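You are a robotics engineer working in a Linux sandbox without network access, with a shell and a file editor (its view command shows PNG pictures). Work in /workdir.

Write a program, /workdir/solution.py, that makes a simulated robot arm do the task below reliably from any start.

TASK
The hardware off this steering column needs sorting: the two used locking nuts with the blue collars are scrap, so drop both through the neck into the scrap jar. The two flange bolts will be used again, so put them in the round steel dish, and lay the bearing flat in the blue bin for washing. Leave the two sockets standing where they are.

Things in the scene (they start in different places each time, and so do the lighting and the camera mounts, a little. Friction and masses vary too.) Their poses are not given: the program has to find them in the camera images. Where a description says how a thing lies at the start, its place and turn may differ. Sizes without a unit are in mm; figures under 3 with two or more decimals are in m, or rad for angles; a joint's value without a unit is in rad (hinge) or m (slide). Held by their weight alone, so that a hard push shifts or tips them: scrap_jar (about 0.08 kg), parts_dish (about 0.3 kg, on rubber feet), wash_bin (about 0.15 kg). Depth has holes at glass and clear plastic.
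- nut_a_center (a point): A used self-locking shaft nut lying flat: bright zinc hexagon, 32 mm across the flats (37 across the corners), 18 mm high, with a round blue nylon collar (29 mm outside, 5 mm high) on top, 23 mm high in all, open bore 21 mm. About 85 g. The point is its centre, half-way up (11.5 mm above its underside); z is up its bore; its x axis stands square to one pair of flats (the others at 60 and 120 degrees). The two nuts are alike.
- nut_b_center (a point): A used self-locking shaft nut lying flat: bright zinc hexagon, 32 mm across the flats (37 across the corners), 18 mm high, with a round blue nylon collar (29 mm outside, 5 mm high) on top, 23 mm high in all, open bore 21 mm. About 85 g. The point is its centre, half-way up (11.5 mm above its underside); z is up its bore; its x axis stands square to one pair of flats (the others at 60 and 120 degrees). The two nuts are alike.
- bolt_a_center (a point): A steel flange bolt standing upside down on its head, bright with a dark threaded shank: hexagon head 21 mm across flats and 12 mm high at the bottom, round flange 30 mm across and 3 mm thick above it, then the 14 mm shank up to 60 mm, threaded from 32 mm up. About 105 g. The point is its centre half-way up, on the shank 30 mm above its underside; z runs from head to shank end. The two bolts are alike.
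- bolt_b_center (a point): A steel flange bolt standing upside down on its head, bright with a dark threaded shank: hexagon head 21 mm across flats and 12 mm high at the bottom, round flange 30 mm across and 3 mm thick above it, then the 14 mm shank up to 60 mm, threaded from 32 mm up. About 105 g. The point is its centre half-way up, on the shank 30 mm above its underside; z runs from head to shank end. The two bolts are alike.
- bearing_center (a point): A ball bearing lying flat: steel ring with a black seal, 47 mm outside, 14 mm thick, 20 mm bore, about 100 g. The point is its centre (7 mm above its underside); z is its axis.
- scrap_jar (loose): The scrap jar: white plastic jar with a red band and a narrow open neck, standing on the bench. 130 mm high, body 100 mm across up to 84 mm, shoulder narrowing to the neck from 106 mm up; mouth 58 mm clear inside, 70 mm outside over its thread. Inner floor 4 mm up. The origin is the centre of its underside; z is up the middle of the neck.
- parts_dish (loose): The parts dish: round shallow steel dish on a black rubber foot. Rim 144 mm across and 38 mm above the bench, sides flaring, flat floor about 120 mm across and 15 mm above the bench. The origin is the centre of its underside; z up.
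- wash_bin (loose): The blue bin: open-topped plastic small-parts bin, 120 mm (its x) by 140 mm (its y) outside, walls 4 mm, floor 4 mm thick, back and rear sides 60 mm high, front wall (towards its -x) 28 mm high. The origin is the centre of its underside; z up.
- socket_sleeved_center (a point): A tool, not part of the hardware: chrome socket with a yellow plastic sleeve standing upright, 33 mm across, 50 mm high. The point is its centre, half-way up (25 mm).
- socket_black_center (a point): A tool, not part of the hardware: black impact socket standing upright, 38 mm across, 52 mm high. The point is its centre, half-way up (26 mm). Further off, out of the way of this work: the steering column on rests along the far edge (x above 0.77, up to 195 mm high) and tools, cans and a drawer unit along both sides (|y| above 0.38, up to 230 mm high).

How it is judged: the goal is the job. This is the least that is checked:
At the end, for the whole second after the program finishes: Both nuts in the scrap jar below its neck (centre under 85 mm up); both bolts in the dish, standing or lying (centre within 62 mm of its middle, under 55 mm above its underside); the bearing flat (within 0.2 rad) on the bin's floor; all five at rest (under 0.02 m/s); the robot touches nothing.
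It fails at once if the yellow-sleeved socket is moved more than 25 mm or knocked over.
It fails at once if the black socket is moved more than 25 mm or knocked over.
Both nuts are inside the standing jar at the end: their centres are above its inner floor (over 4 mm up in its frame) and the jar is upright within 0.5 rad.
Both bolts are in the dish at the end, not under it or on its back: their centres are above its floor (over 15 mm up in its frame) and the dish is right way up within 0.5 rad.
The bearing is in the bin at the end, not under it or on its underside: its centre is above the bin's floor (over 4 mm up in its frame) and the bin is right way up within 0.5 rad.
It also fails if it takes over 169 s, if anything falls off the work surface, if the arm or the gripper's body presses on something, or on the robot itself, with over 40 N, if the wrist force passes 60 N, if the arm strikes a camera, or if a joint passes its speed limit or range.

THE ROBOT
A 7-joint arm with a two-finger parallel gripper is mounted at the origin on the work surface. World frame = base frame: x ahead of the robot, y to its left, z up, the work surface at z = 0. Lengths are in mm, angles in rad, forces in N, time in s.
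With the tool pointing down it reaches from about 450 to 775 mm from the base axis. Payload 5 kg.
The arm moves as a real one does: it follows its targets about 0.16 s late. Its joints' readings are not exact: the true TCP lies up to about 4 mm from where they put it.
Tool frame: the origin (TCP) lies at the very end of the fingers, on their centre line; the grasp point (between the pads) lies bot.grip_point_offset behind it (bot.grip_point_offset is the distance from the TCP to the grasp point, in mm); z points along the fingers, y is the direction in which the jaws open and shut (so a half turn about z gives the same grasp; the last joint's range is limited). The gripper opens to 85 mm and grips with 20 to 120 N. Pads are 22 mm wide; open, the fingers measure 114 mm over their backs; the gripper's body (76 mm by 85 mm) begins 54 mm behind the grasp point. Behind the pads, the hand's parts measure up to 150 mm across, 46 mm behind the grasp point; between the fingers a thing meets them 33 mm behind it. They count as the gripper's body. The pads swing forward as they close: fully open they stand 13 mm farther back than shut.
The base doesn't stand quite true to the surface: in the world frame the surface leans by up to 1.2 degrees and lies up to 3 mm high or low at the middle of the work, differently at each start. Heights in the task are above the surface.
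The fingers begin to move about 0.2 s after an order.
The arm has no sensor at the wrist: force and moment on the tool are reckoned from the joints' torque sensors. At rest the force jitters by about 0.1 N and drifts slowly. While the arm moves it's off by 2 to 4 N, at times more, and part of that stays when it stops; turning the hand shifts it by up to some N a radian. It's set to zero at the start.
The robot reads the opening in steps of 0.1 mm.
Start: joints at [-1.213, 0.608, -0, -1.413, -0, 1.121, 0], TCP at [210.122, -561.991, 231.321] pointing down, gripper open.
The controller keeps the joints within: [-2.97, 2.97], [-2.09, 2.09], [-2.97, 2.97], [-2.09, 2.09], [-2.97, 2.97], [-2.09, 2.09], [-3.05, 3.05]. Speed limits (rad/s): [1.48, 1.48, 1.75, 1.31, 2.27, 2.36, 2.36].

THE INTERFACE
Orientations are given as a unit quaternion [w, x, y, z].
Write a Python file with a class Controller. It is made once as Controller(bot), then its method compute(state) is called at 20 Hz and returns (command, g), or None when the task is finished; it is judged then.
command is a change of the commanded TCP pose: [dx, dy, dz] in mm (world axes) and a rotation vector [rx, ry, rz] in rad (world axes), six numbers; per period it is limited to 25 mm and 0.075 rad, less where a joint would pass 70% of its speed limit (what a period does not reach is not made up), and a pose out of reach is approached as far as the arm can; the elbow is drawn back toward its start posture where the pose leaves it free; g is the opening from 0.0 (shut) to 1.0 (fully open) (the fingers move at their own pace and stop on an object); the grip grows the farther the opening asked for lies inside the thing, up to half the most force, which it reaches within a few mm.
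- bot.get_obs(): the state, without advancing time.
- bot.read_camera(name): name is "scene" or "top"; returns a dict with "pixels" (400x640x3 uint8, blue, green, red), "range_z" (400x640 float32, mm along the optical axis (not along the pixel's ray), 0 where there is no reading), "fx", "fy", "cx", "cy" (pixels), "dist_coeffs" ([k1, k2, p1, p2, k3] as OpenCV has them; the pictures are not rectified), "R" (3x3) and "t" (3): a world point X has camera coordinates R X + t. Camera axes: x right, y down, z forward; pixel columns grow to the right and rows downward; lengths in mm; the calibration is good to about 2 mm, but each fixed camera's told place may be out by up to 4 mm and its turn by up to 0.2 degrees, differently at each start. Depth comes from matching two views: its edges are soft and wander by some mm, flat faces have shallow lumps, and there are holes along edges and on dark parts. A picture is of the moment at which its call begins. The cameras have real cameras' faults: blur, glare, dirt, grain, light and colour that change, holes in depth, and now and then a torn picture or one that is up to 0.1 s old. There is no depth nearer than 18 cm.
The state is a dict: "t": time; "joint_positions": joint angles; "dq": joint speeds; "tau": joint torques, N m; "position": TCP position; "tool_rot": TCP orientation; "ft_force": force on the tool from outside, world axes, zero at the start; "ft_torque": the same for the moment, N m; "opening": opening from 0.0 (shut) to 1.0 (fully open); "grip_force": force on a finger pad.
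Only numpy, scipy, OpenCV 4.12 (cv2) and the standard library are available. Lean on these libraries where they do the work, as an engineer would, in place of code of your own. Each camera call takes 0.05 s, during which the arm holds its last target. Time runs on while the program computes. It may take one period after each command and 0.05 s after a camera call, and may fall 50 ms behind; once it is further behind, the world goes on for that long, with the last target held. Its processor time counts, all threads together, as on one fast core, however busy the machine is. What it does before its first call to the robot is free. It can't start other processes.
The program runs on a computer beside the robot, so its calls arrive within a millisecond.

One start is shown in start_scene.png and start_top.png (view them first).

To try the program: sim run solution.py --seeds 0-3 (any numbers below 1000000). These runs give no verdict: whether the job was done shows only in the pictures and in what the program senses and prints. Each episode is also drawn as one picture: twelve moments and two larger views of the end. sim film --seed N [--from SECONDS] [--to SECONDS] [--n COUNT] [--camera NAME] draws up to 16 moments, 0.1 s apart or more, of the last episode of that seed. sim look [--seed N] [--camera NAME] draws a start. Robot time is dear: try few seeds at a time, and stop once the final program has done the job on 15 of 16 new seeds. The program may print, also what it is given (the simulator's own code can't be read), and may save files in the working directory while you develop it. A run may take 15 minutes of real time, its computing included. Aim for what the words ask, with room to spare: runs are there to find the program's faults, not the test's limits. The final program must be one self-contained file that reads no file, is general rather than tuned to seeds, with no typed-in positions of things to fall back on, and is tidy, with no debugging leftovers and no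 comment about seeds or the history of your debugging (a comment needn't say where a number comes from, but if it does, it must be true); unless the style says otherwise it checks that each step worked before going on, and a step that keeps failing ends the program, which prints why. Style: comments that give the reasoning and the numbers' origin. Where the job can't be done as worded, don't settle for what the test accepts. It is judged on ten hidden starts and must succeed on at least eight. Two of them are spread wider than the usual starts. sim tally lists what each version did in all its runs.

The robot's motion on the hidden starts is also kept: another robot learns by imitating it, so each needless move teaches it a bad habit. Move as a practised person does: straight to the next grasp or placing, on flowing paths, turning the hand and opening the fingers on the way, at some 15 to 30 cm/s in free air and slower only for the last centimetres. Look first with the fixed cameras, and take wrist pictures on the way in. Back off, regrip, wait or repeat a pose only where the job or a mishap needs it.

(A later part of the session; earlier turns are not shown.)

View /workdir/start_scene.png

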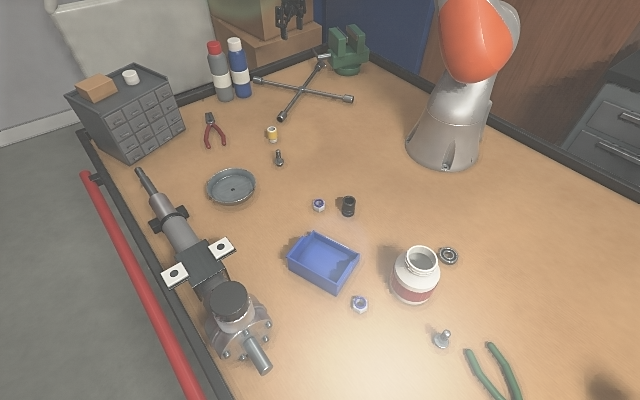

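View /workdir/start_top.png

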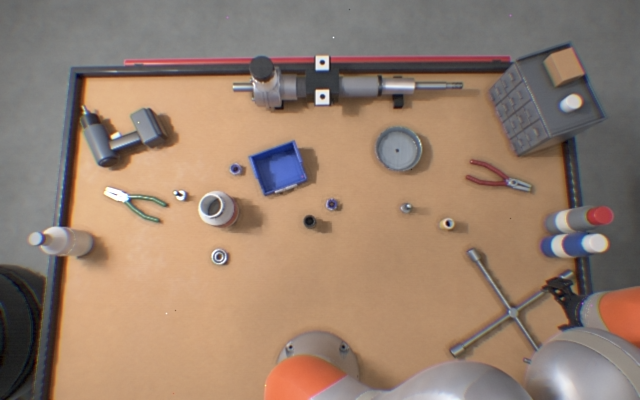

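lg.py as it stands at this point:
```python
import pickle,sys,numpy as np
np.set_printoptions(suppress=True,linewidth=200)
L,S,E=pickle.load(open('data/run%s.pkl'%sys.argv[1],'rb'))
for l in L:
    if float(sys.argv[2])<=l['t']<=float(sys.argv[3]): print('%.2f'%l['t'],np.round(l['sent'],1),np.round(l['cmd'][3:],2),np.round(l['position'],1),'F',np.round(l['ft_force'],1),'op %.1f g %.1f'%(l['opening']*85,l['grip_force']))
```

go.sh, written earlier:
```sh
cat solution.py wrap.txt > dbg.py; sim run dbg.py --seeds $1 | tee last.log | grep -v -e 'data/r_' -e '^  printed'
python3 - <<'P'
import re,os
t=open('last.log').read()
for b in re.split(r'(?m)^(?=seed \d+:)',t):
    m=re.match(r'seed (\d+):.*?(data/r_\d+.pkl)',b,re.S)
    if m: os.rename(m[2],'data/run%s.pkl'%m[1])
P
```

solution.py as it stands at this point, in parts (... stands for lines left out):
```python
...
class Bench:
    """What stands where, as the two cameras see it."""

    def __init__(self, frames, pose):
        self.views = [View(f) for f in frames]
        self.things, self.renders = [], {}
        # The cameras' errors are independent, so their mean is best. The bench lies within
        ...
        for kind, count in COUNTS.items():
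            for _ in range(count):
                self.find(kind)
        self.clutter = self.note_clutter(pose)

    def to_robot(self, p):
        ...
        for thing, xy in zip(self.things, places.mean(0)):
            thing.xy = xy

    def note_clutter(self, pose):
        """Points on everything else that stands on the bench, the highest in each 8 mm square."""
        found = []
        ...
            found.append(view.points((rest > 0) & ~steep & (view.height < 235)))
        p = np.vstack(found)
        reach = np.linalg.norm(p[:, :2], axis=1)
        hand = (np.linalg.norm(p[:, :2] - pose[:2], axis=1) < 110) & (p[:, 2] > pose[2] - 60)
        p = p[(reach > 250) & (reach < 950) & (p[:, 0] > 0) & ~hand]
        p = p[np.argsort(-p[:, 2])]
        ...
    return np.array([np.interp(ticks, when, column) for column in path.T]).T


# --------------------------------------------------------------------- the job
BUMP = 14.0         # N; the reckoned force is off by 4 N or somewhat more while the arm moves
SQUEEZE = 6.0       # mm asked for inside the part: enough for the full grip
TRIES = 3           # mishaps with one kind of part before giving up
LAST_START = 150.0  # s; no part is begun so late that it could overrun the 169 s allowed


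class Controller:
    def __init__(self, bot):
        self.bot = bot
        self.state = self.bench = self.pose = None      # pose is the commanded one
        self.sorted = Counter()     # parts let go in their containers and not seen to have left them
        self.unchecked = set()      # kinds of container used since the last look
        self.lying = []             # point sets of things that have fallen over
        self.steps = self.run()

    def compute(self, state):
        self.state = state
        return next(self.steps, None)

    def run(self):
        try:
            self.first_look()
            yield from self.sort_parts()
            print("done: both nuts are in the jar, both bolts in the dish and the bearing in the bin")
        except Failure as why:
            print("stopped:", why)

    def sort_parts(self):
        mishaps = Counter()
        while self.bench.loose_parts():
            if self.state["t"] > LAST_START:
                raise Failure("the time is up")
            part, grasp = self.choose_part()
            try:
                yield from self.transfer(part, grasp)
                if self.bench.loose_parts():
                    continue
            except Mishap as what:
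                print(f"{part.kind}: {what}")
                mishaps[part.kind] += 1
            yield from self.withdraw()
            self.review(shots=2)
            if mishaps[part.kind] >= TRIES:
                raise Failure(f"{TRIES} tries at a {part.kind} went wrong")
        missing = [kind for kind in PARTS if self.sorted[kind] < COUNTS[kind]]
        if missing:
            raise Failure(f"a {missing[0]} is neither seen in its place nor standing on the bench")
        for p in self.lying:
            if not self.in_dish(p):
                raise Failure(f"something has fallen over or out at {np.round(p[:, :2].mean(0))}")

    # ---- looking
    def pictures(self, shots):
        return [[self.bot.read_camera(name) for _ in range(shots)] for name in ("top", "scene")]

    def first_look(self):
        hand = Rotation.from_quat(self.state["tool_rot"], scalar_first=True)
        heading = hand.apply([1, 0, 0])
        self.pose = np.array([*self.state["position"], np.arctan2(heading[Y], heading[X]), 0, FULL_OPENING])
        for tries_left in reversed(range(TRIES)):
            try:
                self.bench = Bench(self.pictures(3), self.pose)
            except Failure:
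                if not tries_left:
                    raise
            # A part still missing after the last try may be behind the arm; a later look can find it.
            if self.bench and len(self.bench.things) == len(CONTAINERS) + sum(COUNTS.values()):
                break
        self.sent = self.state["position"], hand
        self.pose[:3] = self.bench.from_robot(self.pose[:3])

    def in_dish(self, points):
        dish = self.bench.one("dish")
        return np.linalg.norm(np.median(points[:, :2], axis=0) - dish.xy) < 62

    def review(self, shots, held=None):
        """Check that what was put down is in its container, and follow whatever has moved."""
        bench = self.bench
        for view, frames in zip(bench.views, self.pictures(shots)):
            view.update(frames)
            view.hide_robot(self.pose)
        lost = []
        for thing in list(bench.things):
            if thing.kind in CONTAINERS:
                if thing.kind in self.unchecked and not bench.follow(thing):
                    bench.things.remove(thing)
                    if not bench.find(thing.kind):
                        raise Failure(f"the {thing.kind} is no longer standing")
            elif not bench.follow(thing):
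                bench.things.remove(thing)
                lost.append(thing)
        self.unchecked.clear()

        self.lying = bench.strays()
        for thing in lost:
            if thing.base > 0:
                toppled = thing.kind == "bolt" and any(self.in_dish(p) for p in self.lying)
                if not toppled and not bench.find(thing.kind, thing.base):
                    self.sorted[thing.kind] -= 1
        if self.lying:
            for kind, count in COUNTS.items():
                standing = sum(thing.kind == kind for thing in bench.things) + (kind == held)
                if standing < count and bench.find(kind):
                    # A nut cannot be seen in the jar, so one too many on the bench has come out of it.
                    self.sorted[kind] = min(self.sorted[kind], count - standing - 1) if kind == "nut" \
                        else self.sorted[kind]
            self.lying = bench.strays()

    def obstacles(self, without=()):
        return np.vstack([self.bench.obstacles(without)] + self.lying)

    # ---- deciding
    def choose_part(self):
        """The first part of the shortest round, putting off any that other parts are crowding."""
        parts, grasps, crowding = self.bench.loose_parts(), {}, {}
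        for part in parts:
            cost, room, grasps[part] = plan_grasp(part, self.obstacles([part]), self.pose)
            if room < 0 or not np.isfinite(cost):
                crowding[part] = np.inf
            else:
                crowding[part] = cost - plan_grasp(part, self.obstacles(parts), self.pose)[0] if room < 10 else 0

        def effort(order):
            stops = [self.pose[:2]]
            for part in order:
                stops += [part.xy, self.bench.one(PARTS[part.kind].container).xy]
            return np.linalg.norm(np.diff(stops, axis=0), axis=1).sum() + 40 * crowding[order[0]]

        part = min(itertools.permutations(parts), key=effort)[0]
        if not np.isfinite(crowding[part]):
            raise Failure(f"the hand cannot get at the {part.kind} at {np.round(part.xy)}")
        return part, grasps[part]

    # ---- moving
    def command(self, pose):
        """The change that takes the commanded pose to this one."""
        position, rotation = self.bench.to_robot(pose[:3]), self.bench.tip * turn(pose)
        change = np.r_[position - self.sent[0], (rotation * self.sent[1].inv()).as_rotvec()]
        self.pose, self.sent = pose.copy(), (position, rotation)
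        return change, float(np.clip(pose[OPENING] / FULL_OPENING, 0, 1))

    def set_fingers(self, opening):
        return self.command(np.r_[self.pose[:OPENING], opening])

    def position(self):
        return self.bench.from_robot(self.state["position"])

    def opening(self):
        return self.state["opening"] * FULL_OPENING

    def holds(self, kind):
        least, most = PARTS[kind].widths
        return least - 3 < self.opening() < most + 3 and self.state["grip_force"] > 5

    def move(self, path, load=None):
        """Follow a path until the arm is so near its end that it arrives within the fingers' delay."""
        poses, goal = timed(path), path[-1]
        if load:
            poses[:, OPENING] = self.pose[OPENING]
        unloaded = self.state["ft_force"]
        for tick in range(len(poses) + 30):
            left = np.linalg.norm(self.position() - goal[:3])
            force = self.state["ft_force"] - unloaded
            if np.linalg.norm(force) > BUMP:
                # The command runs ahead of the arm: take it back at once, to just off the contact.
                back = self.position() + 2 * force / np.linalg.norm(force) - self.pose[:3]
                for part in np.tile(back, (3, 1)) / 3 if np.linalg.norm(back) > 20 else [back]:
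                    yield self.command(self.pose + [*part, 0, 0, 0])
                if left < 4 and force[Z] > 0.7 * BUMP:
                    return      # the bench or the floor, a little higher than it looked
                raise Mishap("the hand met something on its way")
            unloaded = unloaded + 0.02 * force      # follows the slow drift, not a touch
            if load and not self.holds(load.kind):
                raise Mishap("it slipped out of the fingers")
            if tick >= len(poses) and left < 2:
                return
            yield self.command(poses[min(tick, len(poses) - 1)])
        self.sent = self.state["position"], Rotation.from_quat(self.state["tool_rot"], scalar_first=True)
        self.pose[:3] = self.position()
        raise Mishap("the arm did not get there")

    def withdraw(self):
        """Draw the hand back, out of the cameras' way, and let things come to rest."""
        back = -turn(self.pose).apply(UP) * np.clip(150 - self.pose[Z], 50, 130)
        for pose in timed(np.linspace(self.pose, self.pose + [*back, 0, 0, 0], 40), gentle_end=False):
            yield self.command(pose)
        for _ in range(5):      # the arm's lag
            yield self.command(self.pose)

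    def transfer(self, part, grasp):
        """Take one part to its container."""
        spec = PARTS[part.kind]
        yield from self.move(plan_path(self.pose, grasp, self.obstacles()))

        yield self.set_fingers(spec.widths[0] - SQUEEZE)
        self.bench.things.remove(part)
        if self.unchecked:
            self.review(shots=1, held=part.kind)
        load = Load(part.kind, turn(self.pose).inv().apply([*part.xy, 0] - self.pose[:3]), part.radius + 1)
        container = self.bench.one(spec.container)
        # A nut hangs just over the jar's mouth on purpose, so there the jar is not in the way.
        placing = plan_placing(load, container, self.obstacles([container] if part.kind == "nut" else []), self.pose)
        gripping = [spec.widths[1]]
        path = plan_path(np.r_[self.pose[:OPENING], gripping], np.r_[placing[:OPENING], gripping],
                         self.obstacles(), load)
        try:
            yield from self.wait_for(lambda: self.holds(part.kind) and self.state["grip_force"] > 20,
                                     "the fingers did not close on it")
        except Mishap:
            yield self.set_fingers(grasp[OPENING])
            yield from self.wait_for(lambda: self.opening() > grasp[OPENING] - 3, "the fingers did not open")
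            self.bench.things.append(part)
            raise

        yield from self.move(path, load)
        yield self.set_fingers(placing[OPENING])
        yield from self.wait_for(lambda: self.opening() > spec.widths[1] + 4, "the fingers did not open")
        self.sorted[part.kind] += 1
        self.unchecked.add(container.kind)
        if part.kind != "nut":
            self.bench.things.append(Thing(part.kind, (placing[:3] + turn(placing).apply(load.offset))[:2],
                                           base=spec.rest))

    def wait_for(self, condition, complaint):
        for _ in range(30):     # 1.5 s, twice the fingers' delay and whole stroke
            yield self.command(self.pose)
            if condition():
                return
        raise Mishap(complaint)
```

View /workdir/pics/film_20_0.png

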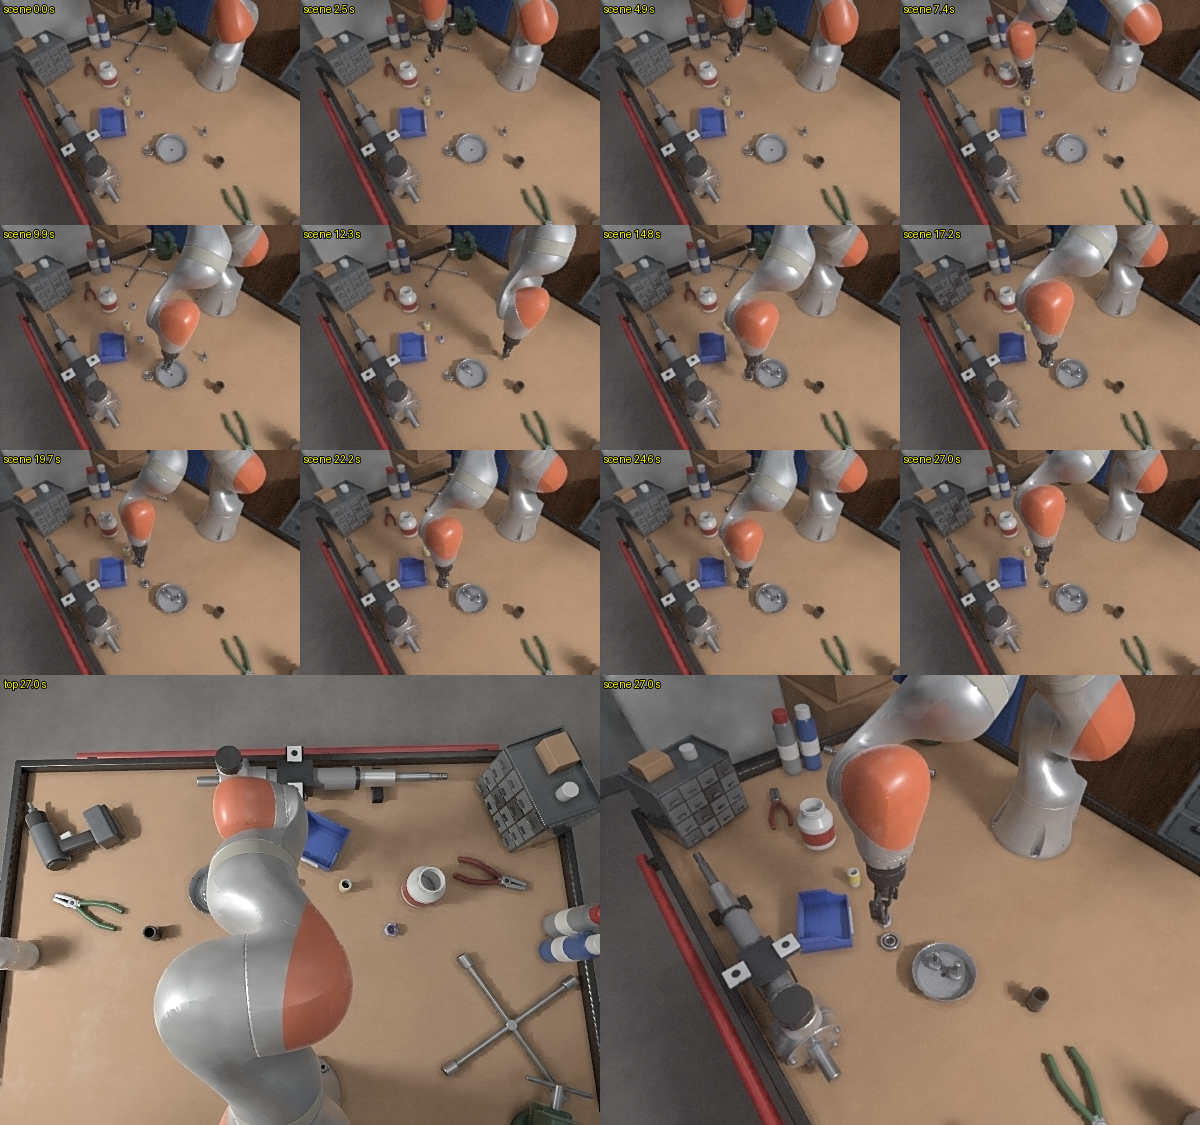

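```bash
cd /workdir; python3 - <<'E'
s=open('solution.py').read()
i=s.index("# --------------------------------------------------------------------- the job")
s=s[:i]+'''# --------------------------------------------------------------------- the job
BUMP = 14.0         # N; the reckoned force is off by 4 N or somewhat more while the arm moves
# The pads swing forward as they squeeze and so press the part onto the bench.
# Parts weigh about 1 N, so the fingers are asked only this far inside them.
SQUEEZE = 3.0
FIRM = 8.0          # N on a pad that count as holding
TRIES = 3           # mishaps with one kind of part before giving up
LAST_START = 150.0  # s; no part is begun so late that it could overrun the 169 s allowed


class Controller:
    def __init__(self, bot):
        self.bot = bot
        self.state = self.bench = None
        self.pose = self.sent = None    # the commanded pose, in the bench's and in the robot's frame
        self.load = None                # what the hand holds
        self.free_force = np.zeros(3)   # what the force reads when nothing is touched
        self.sorted = Counter()         # parts let go in their containers and not seen to have left them
        self.unchecked = set()          # kinds of container used since the last look
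        self.lying = []                 # point sets of things that have fallen over
        self.steps = self.run()

    def compute(self, state):
        self.state = state
        return next(self.steps, None)

    def run(self):
        try:
            self.first_look()
            yield from self.sort_parts()
            print("done: both nuts are in the jar, both bolts in the dish and the bearing in the bin")
        except Failure as why:
            print("stopped:", why)

    def sort_parts(self):
        mishaps = Counter()
        while self.load or self.bench.loose_parts():
            if self.state["t"] > LAST_START:
                raise Failure("the time is up")
            part, grasp = (self.load, None) if self.load else self.choose_part()
            try:
                if not self.load:
                    yield from self.pick(part, grasp)
                yield from self.place()
                if self.bench.loose_parts():
                    continue        # this placing is checked during the next grasp
            except Mishap as what:
                print(f"{part.kind}: {what}")
                mishaps[part.kind] += 1
            yield from self.withdraw()
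            self.review(shots=2)
            if mishaps[part.kind] >= TRIES:
                raise Failure(f"{TRIES} tries with a {part.kind} went wrong")
        for p in self.lying:
            if not self.in_dish(p):
                raise Failure(f"something has fallen over at {np.round(p[:, :2].mean(0))} and cannot be picked up")
        for kind, spec in PARTS.items():
            if self.sorted[kind] < COUNTS[kind]:
                raise Failure(f"a {kind} is neither in the {spec.container} nor to be seen on the bench")

    # ---- looking
    def pictures(self, shots):
        return [[self.bot.read_camera(name) for _ in range(shots)] for name in ("top", "scene")]

    def first_look(self):
        self.adopt_measured_pose()
        for tries_left in reversed(range(TRIES)):
            try:
                self.bench = Bench(self.pictures(3), self.state["position"])
            except Failure:
                if not tries_left:
                    raise
            # A part still missing after the last try may be behind the arm; a later look can find it.
            if self.bench and len(self.bench.things) == len(CONTAINERS) + sum(COUNTS.values()):
                break
        heading = self.sent[1].apply([1, 0, 0])
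        self.pose = np.array([*self.position(), np.arctan2(heading[Y], heading[X]), 0, FULL_OPENING])

    def in_dish(self, points):
        return np.linalg.norm(np.median(points[:, :2], axis=0) - self.bench.one("dish").xy) < 62

    def review(self, shots):
        """Check that what was put down is in its container, and follow whatever has moved."""
        bench = self.bench
        for view, frames in zip(bench.views, self.pictures(shots)):
            view.update(frames)
            view.hide_robot(self.pose)
        lost = [thing for thing in bench.things
                if (thing.kind not in CONTAINERS or thing.kind in self.unchecked) and not bench.follow(thing)]
        self.unchecked.clear()
        bench.things = [thing for thing in bench.things if thing not in lost]
        for thing in lost:
            if thing.kind in CONTAINERS:
                if not bench.find(thing.kind):
                    raise Failure(f"the {thing.kind} is no longer standing")
            elif thing.base > 0 and not bench.find(thing.kind, thing.base):
                # A bolt that has toppled in the dish is still where it belongs.
                if not (thing.kind == "bolt" and any(self.in_dish(p) for p in bench.strays())):
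                    self.sorted[thing.kind] -= 1

        if bench.strays():
            for kind, count in COUNTS.items():
                elsewhere = count - sum(thing.kind == kind for thing in [*bench.things, self.load] if thing)
                if elsewhere > 0 and bench.find(kind) and kind == "nut":
                    # Nuts are hidden in the jar: one too many on the bench has missed it or come out.
                    self.sorted[kind] = min(self.sorted[kind], elsewhere - 1)
        self.lying = bench.strays()

    def obstacles(self, without=()):
        return np.vstack([self.bench.obstacles(without)] + self.lying)

    # ---- deciding
    def choose_part(self):
        """The first part of the shortest round, putting off any that other parts are crowding."""
        parts, grasps, crowding = self.bench.loose_parts(), {}, {}
        for part in parts:
            cost, room, grasps[part] = plan_grasp(part, self.obstacles([part]), self.pose)
            if room < 0 or not np.isfinite(cost):
                crowding[part] = np.inf
            else:
                crowding[part] = cost - plan_grasp(part, self.obstacles(parts), self.pose)[0] if room < 10 else 0

        def effort(order):
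            stops = [self.pose[:2]]
            for part in order:
                stops += [part.xy, self.bench.one(PARTS[part.kind].container).xy]
            return np.linalg.norm(np.diff(stops, axis=0), axis=1).sum() + 40 * crowding[order[0]]

        part = min(itertools.permutations(parts), key=effort)[0]
        if not np.isfinite(crowding[part]):
            raise Failure(f"the hand cannot get at the {part.kind} at {np.round(part.xy)}")
        return part, grasps[part]

    # ---- moving
    def adopt_measured_pose(self):
        self.sent = self.state["position"], Rotation.from_quat(self.state["tool_rot"], scalar_first=True)

    def command(self, pose):
        """The change that takes the commanded pose to this one."""
        position, rotation = self.bench.to_robot(pose[:3]), self.bench.tip * turn(pose)
        change = np.r_[position - self.sent[0], (rotation * self.sent[1].inv()).as_rotvec()]
        self.pose, self.sent = pose.copy(), (position, rotation)
        return change, float(np.clip(pose[OPENING] / FULL_OPENING, 0, 1))

    def set_fingers(self, opening):
        return self.command(np.r_[self.pose[:OPENING], opening])

    def position(self):
        return self.bench.from_robot(self.state["position"])

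    def opening(self):
        return self.state["opening"] * FULL_OPENING

    def holds(self):
        least, most = PARTS[self.load.kind].widths
        return least - SQUEEZE - 1 < self.opening() < most + 3 and self.state["grip_force"] > FIRM

    def wait_for(self, condition):
        for _ in range(30):     # 1.5 s, about twice the fingers' delay and whole stroke
            yield self.command(self.pose)
            if condition():
                return True
        return False

    def move(self, path):
        """Follow a path until the arm is so near its end that it arrives within the fingers' delay."""
        poses = timed(path)
        if self.load:
            poses[:, OPENING] = self.pose[OPENING]
        for tick in range(len(poses) + 30):
            gone, left = np.linalg.norm(self.position() - path[[0, -1], :3], axis=1)
            force = self.state["ft_force"] - self.free_force
            if gone > 3:    # until then a part just gripped still presses on the bench
                if np.linalg.norm(force) > BUMP:
                    yield from self.recoil(force)
                    if left < 5 and force[Z] > 0.7 * BUMP:
                        return      # the bench or the floor, a little higher than it looked
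                    raise Mishap("the hand met something on its way")
                self.free_force += 0.05 * force     # follows the slow drift, but not a touch
                if self.load and not self.holds():
                    self.load = None
                    raise Mishap("it slipped out of the fingers")
            if tick >= len(poses) and left < 4:
                return
            yield self.command(poses[min(tick, len(poses) - 1)])
        # The controller has dropped part of the motion: go on from where the arm really is.
        self.adopt_measured_pose()
        self.pose[:3] = self.position()
        raise Mishap("the arm did not get there")

    def recoil(self, force):
        """The command runs ahead of the arm: take it back at once, to just off the contact."""
        back = self.position() + 2 * force / np.linalg.norm(force) - self.pose[:3]
        steps = int(np.linalg.norm(back) / 15) + 1
        for _ in range(steps):
            yield self.command(self.pose + [*back / steps, 0, 0, 0])

    def withdraw(self):
        """Draw the hand back, out of the cameras' way, and let it come to rest."""
        back = -turn(self.pose).apply(UP) * np.clip(150 - self.pose[Z], 50, 130)
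        for pose in timed(np.linspace(self.pose, self.pose + [*back, 0, 0, 0], 40), gentle_end=False):
            yield self.command(pose)
        yield from self.wait_for(lambda: np.linalg.norm(self.position() - self.pose[:3]) < 4)

    def pick(self, part, grasp):
        """Grip a part, using the fingers' delay to check the last placing."""
        yield from self.move(plan_path(self.pose, grasp, self.obstacles()))
        yield self.set_fingers(PARTS[part.kind].widths[0] - SQUEEZE)
        self.bench.things.remove(part)
        self.load = Load(part.kind, turn(self.pose).inv().apply([*part.xy, 0] - self.pose[:3]), part.radius + 1)
        if self.unchecked:
            self.review(shots=1)
        if not (yield from self.wait_for(self.holds)):
            self.load = None
            self.bench.things.append(part)
            yield self.set_fingers(grasp[OPENING])
            yield from self.wait_for(lambda: self.opening() > grasp[OPENING] - 3)
            raise Mishap("the fingers did not close on it")

    def place(self):
        """Carry the load to its container and let go."""
        load, spec = self.load, PARTS[self.load.kind]
        container = self.bench.one(spec.container)
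        # A nut hangs just over the jar's mouth on purpose, so there the jar is not in the way.
        goal = plan_placing(load, container, self.obstacles([container] if load.kind == "nut" else []), self.pose)
        start, end = (np.r_[pose[:OPENING], spec.widths[1]] for pose in (self.pose, goal))
        self.unchecked.add(container.kind)
        yield from self.move(plan_path(start, end, self.obstacles(), load))
        yield self.set_fingers(goal[OPENING])
        if not (yield from self.wait_for(lambda: self.opening() > spec.widths[1] + 2)):
            raise Failure(f"the fingers will not let go of the {load.kind}")
        self.load = None
        self.sorted[load.kind] += 1
        if load.kind != "nut":
            self.bench.things.append(Thing(load.kind, (goal[:3] + turn(goal).apply(load.offset))[:2], base=spec.rest))
'''
s=s.replace("def __init__(self, frames, pose):\n        self.views","def __init__(self, frames, hand):\n        self.views").replace("self.note_clutter(pose)","self.note_clutter(hand)").replace("def note_clutter(self, pose)","def note_clutter(self, hand)")
s=s.replace("hand = (np.linalg.norm(p[:, :2] - pose[:2], axis=1) < 110) & (p[:, 2] > pose[2] - 60)","on_hand = (np.linalg.norm(p[:, :2] - hand[:2], axis=1) < 110) & (p[:, 2] > hand[2] - 60)").replace("& ~hand]","& ~on_hand]")
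open('solution.py','w').write(s)
w=open('wrap.txt').read()
w=w.replace("s.pose.copy(),[[","s.pose,[[").replace(",held=None","").replace("(shots,held)","(shots)").replace("def move(s,path,load=None):","def move(s,path):\n        load=s.load").replace("move(path,load)","move(path)").replace("F=np.linalg.norm(F-F[0],axis=1).max()","F0=max(l['ft_force'][2] for l in s.log[max(n-3,0):n+6]); F=np.linalg.norm(F[8:]-F[-1],axis=1).max()").replace("F%.1f tilt %.2f'","F%.1f tilt %.2f press %.0f'").replace("path[0][4]))","path[0][4],F0))").replace("o=s.opening(); f=s.state['grip_force']; ","").replace("        s.ev.append","        o=s.log[n+12]['opening']*85; f=s.log[n+12]['grip_force']\n        s.ev.append")
open('wrap.txt','w').write(w)
E
bash go.sh 0-2
```

```text
seed 0: ran (25.14 s, 1.94 s of it while the program computed)
  peaks (forces smoothed over 0.04 s; joint_speed as a share of its limit): {'wrist_N': 20.0, 'joint_speed': 0.58}
      4.1 nut     T1.7 open 33.2->33.2 grip 60->60 F3.0 tilt 0.00 press 22
      review 0.17 [] [] 
      8.0 bolt    T2.4 open 12.4->12.4 grip 58->58 F2.9 tilt 0.00 press 3
      review 0.16 [] [] 
     12.8 bolt    T1.4 open 12.3->12.3 grip 58->58 F3.7 tilt 0.00 press 5
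      review 0.15 [] [] 
     16.4 bearing T1.8 open 44.8->44.8 grip 44->44 F4.2 tilt 0.00 press 19
      review 0.20 [] [] 
     20.4 nut     T2.1 open 30.4->30.4 grip 59->59 F2.8 tilt 0.00 press 21
      review 0.22 [('jar', array([0.9, 3.4]))] [] [('bolt', 0.8), ('bolt', 0.94), ('bearing', 0.86)]
    done: both nuts are in the jar, both bolts in the dish and the bearing in the bin
seed 1: ran (29.89 s, 1.84 s of it while the program computed)
  peaks (forces smoothed over 0.04 s; joint_speed as a share of its limit): {'wrist_N': 21.86, 'joint_speed': 0.59}
      4.0 bearing T2.8 open 44.8->44.8 grip 45->45 F9.2 tilt 0.00 press 26
      review 0.21 [] [] 
      9.1 bolt    T2.3 open 12.4->12.4 grip 58->58 F3.1 tilt 0.00 press 8
      review 0.15 [] [] 
     13.9 nut     T2.5 open 30.4->30.4 grip 59->59 F4.4 tilt 0.00 press 16
      review 0.25 [] [] 
     19.3 nut     T2.2 open 32.7->32.7 grip 60->60 F4.5 tilt 0.00 press 25
      review 0.27 [] [] 
     24.1 bolt    T3.1 open 12.4->12.4 grip 58->58 F4.1 tilt 0.00 press 7
      review 0.17 [] [] [('bearing', 0.92), ('bolt', 0.75), ('bolt', 0.66)]
    done: both nuts are in the jar, both bolts in the dish and the bearing in the bin
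seed 2: ran (26.49 s, 1.79 s of it while the program computed)
  peaks (forces smoothed over 0.04 s; joint_speed as a share of its limit): {'wrist_N': 19.32, 'joint_speed': 0.58}
      4.4 nut     T2.3 open 31.2->31.2 grip 59->59 F3.5 tilt 0.00 press 24
      review 0.18 [] [] 
      9.3 bearing T2.2 open 44.5->44.5 grip 30->30 F3.9 tilt 0.00 press 11
      review 0.17 [] [] 
     13.8 nut     T2.1 open 33.2->33.2 grip 60->60 F3.9 tilt 0.00 press 20
      review 0.21 [('jar', array([1.6, 3.5]))] [] 
     18.3 bolt    T1.4 open 12.3->12.3 grip 58->58 F3.9 tilt 0.00 press 10
      review 0.16 [] [] 
     22.2 bolt    T1.6 open 12.3->12.3 grip 58->58 F4.3 tilt 0.00 press 1
      review 0.20 [] [] [('bearing', 0.83), ('bolt', 0.89), ('bolt', 0.94)]
    done: both nuts are in the jar, both bolts in the dish and the bearing in the bin
seed 0 drawn, picture: /workdir/pics/film_23_0.png
seed 1 drawn, picture: /workdir/pics/film_23_1.png
seed 2 drawn, picture: /workdir/pics/film_23_2.png
3 run
```

View /workdir/pics/film_23_1.png

```bash
cd /workdir; python3 lg.py 1 3.5 7.4 | cut -c1-130; python3 lg.py 0 5.4 6.3; sim film --seed 2 --from 6.4 --to 7.5 --n 12 --camera scene
```

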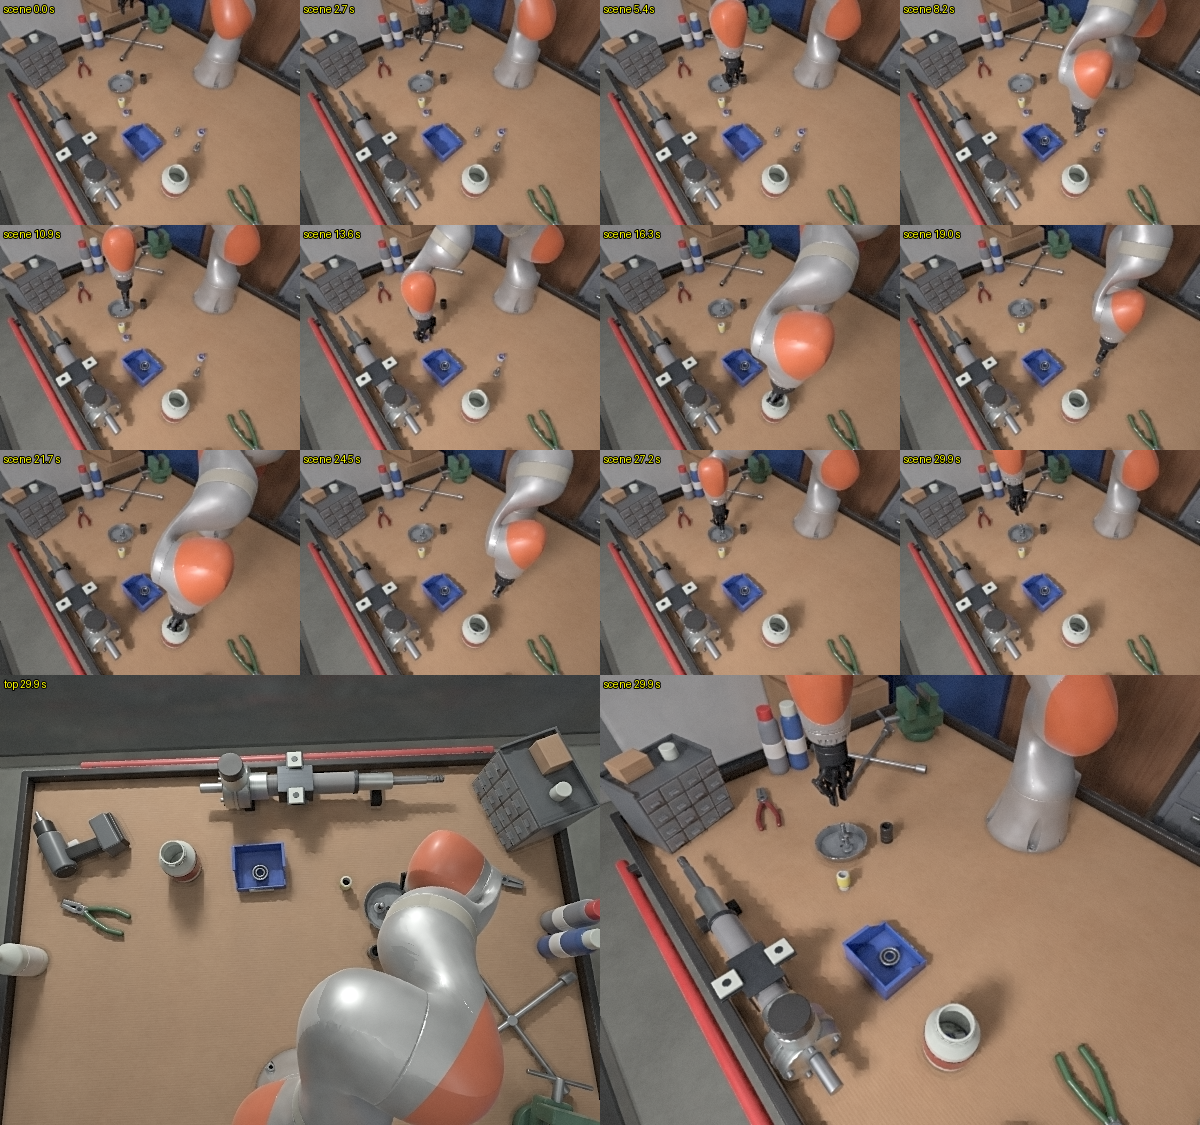

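```text
3.54 [ 381.8 -327.8    2.6] [-1.91  0.   73.  ] [ 381.8 -327.9    9.9] F [-1.8  0.6 -2. ] op 73.0 g 0.0
3.59 [ 381.8 -327.8    2.6] [-1.91  0.   73.  ] [ 381.8 -327.9    7.5] F [-1.9  0.6 -0.9] op 73.0 g 0.0
3.64 [ 381.8 -327.8    2.6] [-1.91  0.   44.  ] [ 381.8 -327.8    5.6] F [-2.4 -0.7 -1.2] op 73.0 g 0.0
3.69 [ 381.8 -327.8    2.6] [-1.91  0.   44.  ] [ 381.8 -327.8    4.3] F [-3.  -0.2 -1.6] op 73.0 g 0.0
3.74 [ 381.8 -327.8    2.6] [-1.91  0.   44.  ] [ 381.8 -327.8    3.5] F [-2.7  0.6 -1.5] op 73.0 g 0.0
3.79 [ 381.8 -327.8    2.6] [-1.91  0.   44.  ] [ 381.8 -327.8    3.1] F [-3.1  1.2 -1.8] op 73.0 g 0.0
3.84 [ 381.8 -327.8    2.6] [-1.91  0.   44.  ] [ 381.8 -327.8    2.9] F [-3.4  1.4 -1.8] op 73.0 g 0.0
3.89 [ 381.8 -327.8    2.6] [-1.91  0.   44.  ] [ 381.8 -327.8    2.8] F [-3.4  1.2 -1.2] op 67.3 g 0.0
3.94 [ 381.8 -327.8    2.6] [-1.91  0.   44.  ] [ 381.8 -327.8    2.7] F [-3.1  1.2 -0.8] op 60.1 g 0.0
3.99 [ 381.8 -327.8    2.6] [-1.91  0.   44.  ] [ 381.8 -327.9    2.7] F [-4.1  1.3 -0.8] op 52.8 g 0.1
4.04 [ 381.8 -327.8    3.8] [-1.91  0.   44.  ] [ 381.9 -327.9    2.7] F [-7.1  4.1 26.4] op 45.6 g 29.7
4.09 [ 381.9 -327.8    7.1] [-1.91  0.   44.  ] [ 381.9 -327.9    3. ] F [-6.7  4.8 20.3] op 44.9 g 45.5
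4.14 [ 382.  -327.9   12.6] [-1.91  0.   44.  ] [ 381.8 -327.9    3.1] F [-5.   3.   7.9] op 44.9 g 45.2
4.19 [ 382.1 -327.9   20.3] [-1.91  0.   44.  ] [ 381.8 -327.8    3.8] F [-2.9  0.2 -3.5] op 44.8 g 45.2
4.24 [ 382.3 -327.8   30.2] [-1.91  0.   44.  ] [ 381.7 -327.8    5.8] F [-2.9  0.3 -3.4] op 44.8 g 45.2
4.29 [ 383.3 -326.2   40.4] [-1.9  0.  44. ] [ 381.7 -327.8    9.5] F [-3.7  1.1 -2.7] op 44.8 g 45.2
4.34 [ 385.4 -322.7   50.4] [-1.89  0.   44.  ] [ 381.9 -327.7   15.2] F [-4.5  0.5 -4.2] op 44.8 g 45.2
4.39 [ 388.6 -317.    60.1] [-1.88  0.   44.  ] [ 382.2 -327.5   22.6] F [-3.3 -1.6 -2.8] op 44.8 g 45.2
4.44 [ 393.1 -309.    69.6] [-1.85  0.   44.  ] [ 383.  -326.5   31.2] F [-2.7 -1.6 -1.8] op 44.8 g 45.2
4.49 [ 398.4 -299.3   78.1] [-1.82  0.   44.  ] [ 384.4 -324.3   40.4] F [-2.5 -2.  -1.6] op 44.8 g 45.2
4.54 [ 404.1 -289.    85.3] [-1.79  0.   44.  ] [ 386.8 -320.4   49.9] F [-3.5 -1.7 -1.6] op 44.8 g 45.2
4.59 [ 410.1 -278.    91.4] [-1.76  0.   44.  ] [ 390.3 -314.6   59.3] F [-4.6 -2.  -0.8] op 44.8 g 45.2
4.64 [ 416.2 -266.8   96.7] [-1.73  0.   44.  ] [ 394.6 -307.1   68.1] F [-2.9 -1.9  0.2] op 44.8 g 45.2
4.69 [ 422.5 -255.3  101.3] [-1.69  0.   44.  ] [ 399.6 -298.3   76.2] F [-2.3 -1.1 -0.2] op 44.8 g 45.2
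4.74 [ 428.8 -243.6  105.2] [-1.66  0.   44.  ] [ 405.  -288.5   83.3] F [-2.  -0.6 -0.3] op 44.8 g 45.2
4.79 [ 435.2 -231.8  108.7] [-1.62  0.   44.  ] [ 410.8 -278.1   89.6] F [-1.1 -0.6 -0.5] op 44.8 g 45.2
4.84 [ 441.6 -219.8  111.6] [-1.59  0.   44.  ] [ 416.8 -267.1   95.1] F [-1.3 -1.1 -0. ] op 44.8 g 45.2
4.89 [ 448.1 -207.8  114.2] [-1.55  0.   44.  ] [ 422.9 -255.8   99.8] F [-2.5 -0.8 -0.4] op 44.8 g 45.3
4.94 [ 454.6 -195.8  116.3] [-1.51  0.   44.  ] [ 429.1 -244.3  104. ] F [ 0.  -1.1 -0. ] op 44.8 g 45.2
4.99 [ 461.2 -183.7  118.1] [-1.48  0.   44.  ] [ 435.5 -232.6  107.5] F [-1.  -0.3 -0.7] op 44.8 g 45.3
5.04 [ 467.7 -171.5  119.6] [-1.44  0.   44.  ] [ 441.9 -220.8  110.6] F [-1.5  1.3 -1. ] op 44.8 g 45.3
5.09 [ 474.3 -159.4  120.8] [-1.41  0.   44.  ] [ 448.3 -208.8  113.3] F [-0.7 -0.1  0.1] op 44.8 g 45.2
5.14 [ 480.8 -147.2  121.6] [-1.37  0.   44.  ] [ 454.8 -196.8  115.5] F [0.1 1.  0. ] op 44.8 g 45.3
5.19 [ 487.4 -134.9  122.2] [-1.33  0.   44.  ] [ 461.3 -184.8  117.4] F [-0.1 -0.4 -0.8] op 44.8 g 45.2
5.24 [ 494.  -122.7  122.5] [-1.3  0.  44. ] [ 467.8 -172.7  118.9] F [-1.2 -0.4 -1.6] op 44.8 g 45.2
5.29 [ 500.5 -110.5  122.5] [-1.26  0.   44.  ] [ 474.4 -160.5  120.1] F [-1.  -0.9 -0.2] op 44.8 g 45.2
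5.34 [507.1 -98.3 122.2] [-1.22  0.   44.  ] [ 480.9 -148.4  121. ] F [-0.4 -0.8 -0.7] op 44.8 g 45.2
5.39 [513.6 -86.1 121.6] [-1.19  0.   44.  ] [ 487.4 -136.2  121.6] F [ 0.4 -0.3 -0.6] op 44.8 g 45.2
5.44 [520.2 -73.8 120.7] [-1.15  0.   44.  ] [ 494. -124.  122.] F [-0.   0.1 -0.1] op 44.8 g 45.2
5.49 [526.7 -61.7 119.6] [-1.11  0.   44.  ] [ 500.5 -111.8  122. ] F [ 0.2  0.7 -1.2] op 44.8 g 45.2
5.54 [533.2 -49.5 118.1] [-1.08  0.   44.  ] [507.1 -99.6 121.7] F [ 1.3 -0.3 -1.5] op 44.8 g 45.2
5.59 [539.7 -37.4 116.3] [-1.04  0.   44.  ] [513.6 -87.4 121.1] F [-1.   2.  -1.2] op 44.8 g 45.2
5.64 [546.1 -25.3 114.2] [-1.01  0.   44.  ] [520.2 -75.2 120.3] F [ 0.6  0.9 -1.4] op 44.8 g 45.2
5.69 [552.5 -13.2 111.6] [-0.97  0.   44.  ] [526.7 -63.  119.2] F [ 0.9  0.6 -1.1] op 44.8 g 45.2
5.74 [558.9  -1.3 108.7] [-0.93  0.   44.  ] [533.2 -50.9 117.7] F [ 0.9  0.2 -0.3] op 44.8 g 45.2
5.79 [565.2  10.6 105.3] [-0.9  0.  44. ] [539.7 -38.7 116. ] F [ 1.1  1.7 -0.4] op 44.8 g 45.2
5.84 [571.4  22.4 101.3] [-0.86  0.   44.  ] [546.1 -26.7 113.8] F [ 0.3  1.2 -0.2] op 44.8 g 45.2
5.89 [577.6  33.9  96.8] [-0.83  0.   44.  ] [552.5 -14.6 111.3] F [ 1.5  1.9 -0.8] op 44.8 g 45.2
5.94 [583.6  45.3  91.5] [-0.79  0.   44.  ] [558.9  -2.7 108.3] F [ 1.4  0.7 -0.7] op 44.8 g 45.3
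5.99 [589.4  56.3  85.4] [-0.76  0.   44.  ] [565.2   9.2 104.9] F [1.3 2.1 0.3] op 44.8 g 45.3
6.04 [594.9  66.8  78.2] [-0.73  0.   44.  ] [571.4  20.9 100.9] F [ 2.6  2.2 -0.9] op 44.8 g 45.3
6.09 [600.   76.6  69.8] [-0.7  0.  44. ] [577.5  32.4  96.3] F [ 2.   2.9 -1.6] op 44.8 g 45.3
6.14 [604.1  84.5  60.4] [-0.68  0.   44.  ] [583.5  43.7  90.9] F [ 1.5  2.6 -0.9] op 44.8 g 45.3
6.19 [606.9  90.   50.9] [-0.66  0.   44.  ] [589.2  54.6  84.7] F [ 1.7  3.8 -0.6] op 44.8 g 45.3
6.24 [608.5  93.3  41.8] [-0.65  0.   44.  ] [594.5  64.8  77.4] F [2.4 3.4 0.4] op 44.8 g 45.3
6.29 [609.1  94.7  34. ] [-0.65  0.   44.  ] [599.1  73.8  69.2] F [ 2.4  4.9 -0.2] op 44.8 g 45.3
6.34 [609.1  95.   27.6] [-0.65  0.   44.  ] [602.8  81.1  60.5] F [ 2.6  3.3 -1.9] op 44.8 g 45.3
6.39 [609.   95.   22.6] [-0.65  0.   44.  ] [605.4  86.6  51.7] F [ 1.6  5.7 -0. ] op 44.8 g 45.2
6.44 [609.   95.   18.5] [-0.65  0.   44.  ] [607.   90.3  43.4] F [ 3.4  4.8 -0.9] op 44.8 g 45.2
6.49 [608.9  95.   15.3] [-0.65  0.   44.  ] [607.9  92.5  36.1] F [ 4.1  2.9 -1.6] op 44.8 g 45.2
6.54 [608.9  95.   12.7] [-0.65  0.   44.  ] [608.4  93.7  29.7] F [ 3.2  5.  -2.5] op 44.8 g 45.2
6.59 [608.8  95.   10.6] [-0.65  0.   44.  ] [608.6  94.3  24.5] F [ 2.9  2.7 -1.7] op 44.8 g 45.2
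6.64 [608.8  95.    8.9] [-0.65  0.   44.  ] [608.7  94.6  20.2] F [ 3.2  4.3 -1.2] op 44.8 g 45.2
6.69 [608.8  95.    7.8] [-0.65  0.   44.  ] [608.7  94.8  16.7] F [ 1.8  3.3 -1. ] op 44.8 g 45.2
6.74 [608.8  95.    7.2] [-0.65  0.   44.  ] [608.7  94.9  13.8] F [ 2.4  2.6 -1.4] op 44.8 g 45.2
6.79 [608.8  95.    7.2] [-0.65  0.   44.  ] [608.7  94.9  11.5] F [ 2.9  3.3 -1.8] op 44.8 g 45.2
6.84 [608.8  95.    7.2] [-0.65  0.   58.  ] [608.7  95.    9.8] F [ 2.6  4.4 -2.3] op 44.8 g 45.2
6.89 [608.8  95.    7.2] [-0.65  0.   58.  ] [608.7  95.    8.6] F [ 2.4  3.6 -1.8] op 44.8 g 45.2
6.94 [608.8  95.    7.2] [-0.65  0.   58.  ] [608.7  95.    7.9] F [ 3.6  3.9 -1.2] op 44.8 g 45.2
6.99 [608.8  95.    7.2] [-0.65  0.   58.  ] [608.7  95.    7.5] F [ 4.   3.7 -0.6] op 44.8 g 45.2
7.04 [608.8  95.    7.2] [-0.65  0.   58.  ] [608.7  95.    7.3] F [ 3.9  3.3 -1. ] op 44.8 g 45.2
7.09 [608.8  95.    8.2] [-0.65  0.   58.  ] [608.7  95.    7.2] F [3.7 2.9 0.4] op 50.8 g 0.0
7.14 [608.9  95.   11.4] [-0.65  0.   58.  ] [608.8  95.    7.2] F [3.4 2.8 0.4] op 57.2 g 0.0
7.19 [608.9  95.   16.7] [-0.65  0.   58.  ] [608.7  95.    7.4] F [ 3.3  2.7 -0.2] op 58.0 g 0.0
7.24 [609.   95.   24.1] [-0.65  0.   58.  ] [608.7  95.    8.1] F [ 2.5  2.8 -1. ] op 58.0 g 0.0
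7.29 [607.8  95.6  33.5] [-0.65  0.   58.  ] [608.7  95.   10.1] F [ 1.9  2.8 -1.1] op 58.0 g 0.0
7.34 [604.7  97.1  43.2] [-0.65  0.   58.  ] [608.7  95.   13.7] F [ 2.8  3.2 -1.2] op 58.0 g 0.0
7.39 [599.8  99.5  52.4] [-0.64  0.   58.  ] [608.6  95.   19.1] F [ 2.5  2.7 -2.3] op 58.0 g 0.0
5.41 [ 537.4 -362.   149.8] [-1.16  0.   29.  ] [ 519.5 -359.8  159.8] F [ 0.4 -0.2  0.2] op 33.2 g 59.6
5.46 [ 537.4 -362.   146.3] [-1.16  0.   29.  ] [ 526.4 -360.7  158.3] F [ 0.3  0.5 -0.8] op 33.2 g 59.6
5.51 [ 537.4 -362.   143.6] [-1.16  0.   29.  ] [ 531.1 -361.2  155.9] F [ 0.7 -0.1 -1.9] op 33.2 g 59.6
5.56 [ 537.4 -361.9  141.4] [-1.16  0.   29.  ] [ 534.  -361.6  153. ] F [-0.7  0.7 -1.2] op 33.2 g 59.6
5.61 [ 537.4 -361.9  139.7] [-1.16  0.   29.  ] [ 535.6 -361.7  149.8] F [-1.3  1.  -1.2] op 33.2 g 59.6
5.66 [ 537.4 -361.9  138.3] [-1.16  0.   29.  ] [ 536.4 -361.8  146.9] F [-0.5 -0.2 -1.4] op 33.2 g 59.6
5.71 [ 537.4 -361.9  137.6] [-1.16  0.   29.  ] [ 536.8 -361.8  144.3] F [ 0.3 -0.5 -2. ] op 33.2 g 59.6
5.76 [ 537.4 -361.9  137.6] [-1.16  0.   29.  ] [ 537.1 -361.9  142.1] F [-1.1  1.4 -1.7] op 33.2 g 59.6
5.81 [ 537.4 -361.9  137.6] [-1.16  0.   48.  ] [ 537.2 -361.8  140.4] F [-1.6  1.9 -2.4] op 33.2 g 59.6
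5.86 [ 537.4 -361.9  137.6] [-1.16  0.   48.  ] [ 537.3 -361.8  139.1] F [-0.4  1.3 -1.8] op 33.2 g 59.6
5.91 [ 537.4 -361.9  137.6] [-1.16  0.   48.  ] [ 537.3 -361.8  138.4] F [-0.6  0.3 -1.4] op 33.2 g 59.6
5.96 [ 537.4 -361.9  137.6] [-1.16  0.   48.  ] [ 537.3 -361.9  138. ] F [-0.5 -0.4 -1.5] op 33.2 g 59.6
6.01 [ 537.4 -361.9  137.6] [-1.16  0.   48.  ] [ 537.4 -361.9  137.8] F [-0.6  0.5 -1.6] op 33.2 g 59.6
6.06 [ 537.4 -361.9  138.7] [-1.16  0.   48.  ] [ 537.4 -361.9  137.7] F [-0.7  0.6 -0.6] op 39.0 g 0.0
6.11 [ 537.4 -361.9  142.1] [-1.16  0.   48.  ] [ 537.4 -361.9  137.7] F [-0.8  0.9 -1. ] op 46.3 g 0.0
6.16 [ 537.4 -362.   146.1] [-1.16  0.   48.  ] [ 537.4 -361.9  137.8] F [-0.7  1.1 -1.5] op 48.0 g 0.0
6.21 [ 537.  -360.6  148.9] [-1.16  0.   48.  ] [ 537.3 -361.8  138.6] F [ 0.  -0.1 -1.8] op 48.0 g 0.0
6.26 [ 535.8 -356.5  151.3] [-1.15  0.   48.  ] [ 537.3 -361.9  140.5] F [-0.7  0.2 -2.5] op 48.0 g 0.0
picture: /workdir/pics/part_0_2.png
```

View /workdir/pics/part_0_2.png

```bash
cd /workdir; export OMP_NUM_THREADS=1 OPENBLAS_NUM_THREADS=1; cat > t6.py <<'E'
from solution import *
import pickle,sys
np.set_printoptions(suppress=True,linewidth=200)
for sd in sys.argv[1:]:
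    L,S,E=pickle.load(open('data/run%s.pkl'%sd,'rb'))
    b=Bench(S[0][2],S[0][0]['position']); jar=b.one('jar')
    print(sd,'jar',[np.round(b.fit(jar,[v]).xy-jar.xy,1) for v in b.views])
    for st,pose,fr in S[1:]:
        for v,f in zip(b.views,fr): v.update(f)
        v=b.views[1]; p=v.points(v.height>15); q=(p-b.from_robot(st['position']))@turn(pose).as_matrix(); q=q[(-q[:,2]>138)&(-q[:,2]<170)&(np.hypot(q[:,0],q[:,1])<55)]
        c=least_squares(lambda c:np.hypot(*(q[:,:2]-c[:2]).T)-37,[0,0],loss='cauchy').x
        for v in b.views: v.hide_robot(pose)
        print('  t%.1f'%st['t'],'hand off',np.round(turn(pose).apply([*c,0])[:2],1),len(q),'jar',[np.round(b.fit(jar,[v]).xy-jar.xy,1) for v in b.views],[round(float(v.valid[v.window(jar)].mean()),2) for v in b.views])
E
python3 t6.py 0 1 2
```

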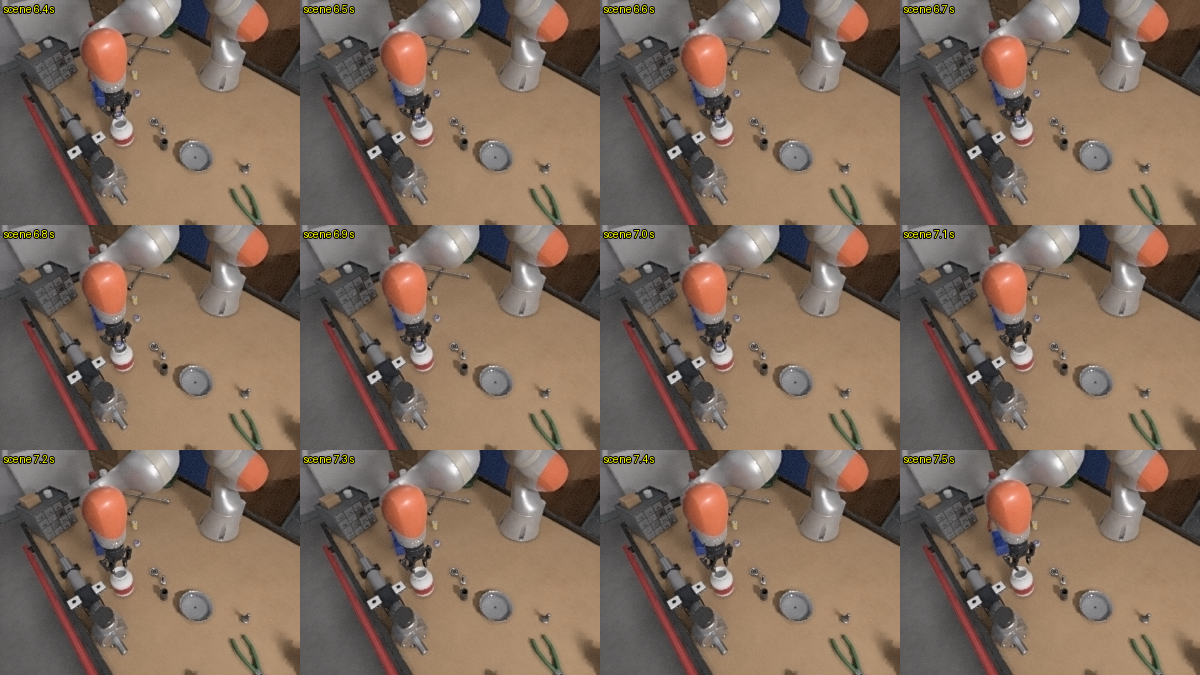

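```text
0 jar [array([-0.1,  0. ]), array([-0.4, -1.1])]
  t7.7 hand off [-1.6 -0.8] 248 jar [array([-0.3, -2. ]), array([ 0.5, -0.3])] [0.18, 0.78]
  t12.5 hand off [ 0.7 -1.3] 276 jar [array([-0. , -0.8]), array([0.4, 0.3])] [0.98, 0.97]
  t16.1 hand off [-0.2 -1.6] 184 jar [array([ 0.5, -0.3]), array([ 0.2, -0.1])] [0.96, 0.97]
  t20.1 hand off [-2.6 -0.8] 228 jar [array([ 0.8, -0.3]), array([0., 0.])] [0.97, 0.91]
  t23.6 hand off [-2.  -0.9] 383 jar [array([3.6, 2.6]), array([0.7, 3.2])] [0.16, 0.97]
1 jar [array([-0.,  0.]), array([0., 0.])]
  t8.8 hand off [-0.7  1.1] 267 jar [array([0.5, 0.3]), array([-0.3,  0. ])] [0.81, 0.98]
  t13.6 hand off [-2.2  2.2] 261 jar [array([0.1, 0.2]), array([-0.3,  0.1])] [0.97, 0.99]
  t19.0 hand off [0.6 0.8] 286 jar [array([0.3, 0.5]), array([0.1, 0.2])] [0.96, 0.98]
  t23.9 hand off [0.3 0.8] 310 jar [array([-2.3,  1.5]), array([-2.2,  1.1])] [0.64, 0.98]
  t28.5 hand off [-2.1  2.5] 385 jar [array([-2.3,  1. ]), array([-2.5,  0.8])] [0.98, 0.99]
2 jar [array([-0.6, -0. ]), array([ 0.7, -0. ])]
  t9.0 hand off [0.6 0.5] 248 jar [array([-0.4,  0.4]), array([ 0.4, -0.1])] [0.55, 0.98]
  t13.5 hand off [-2.  -0.9] 220 jar [array([-0.2,  0.1]), array([ 0.5, -0.2])] [0.96, 0.98]
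  t18.0 hand off [ 0.6 -0.7] 255 jar [array([1.7, 3.4]), array([1.6, 3.5])] [0.7, 0.98]
  t21.9 hand off [ 2.5 -0.2] 421 jar [array([1.3, 3.5]), array([2.3, 3.6])] [0.97, 0.98]
  t25.1 hand off [ 1.7 -1. ] 477 jar [array([1.4, 3.4]), array([2. , 3.7])] [0.99, 1.0]
```

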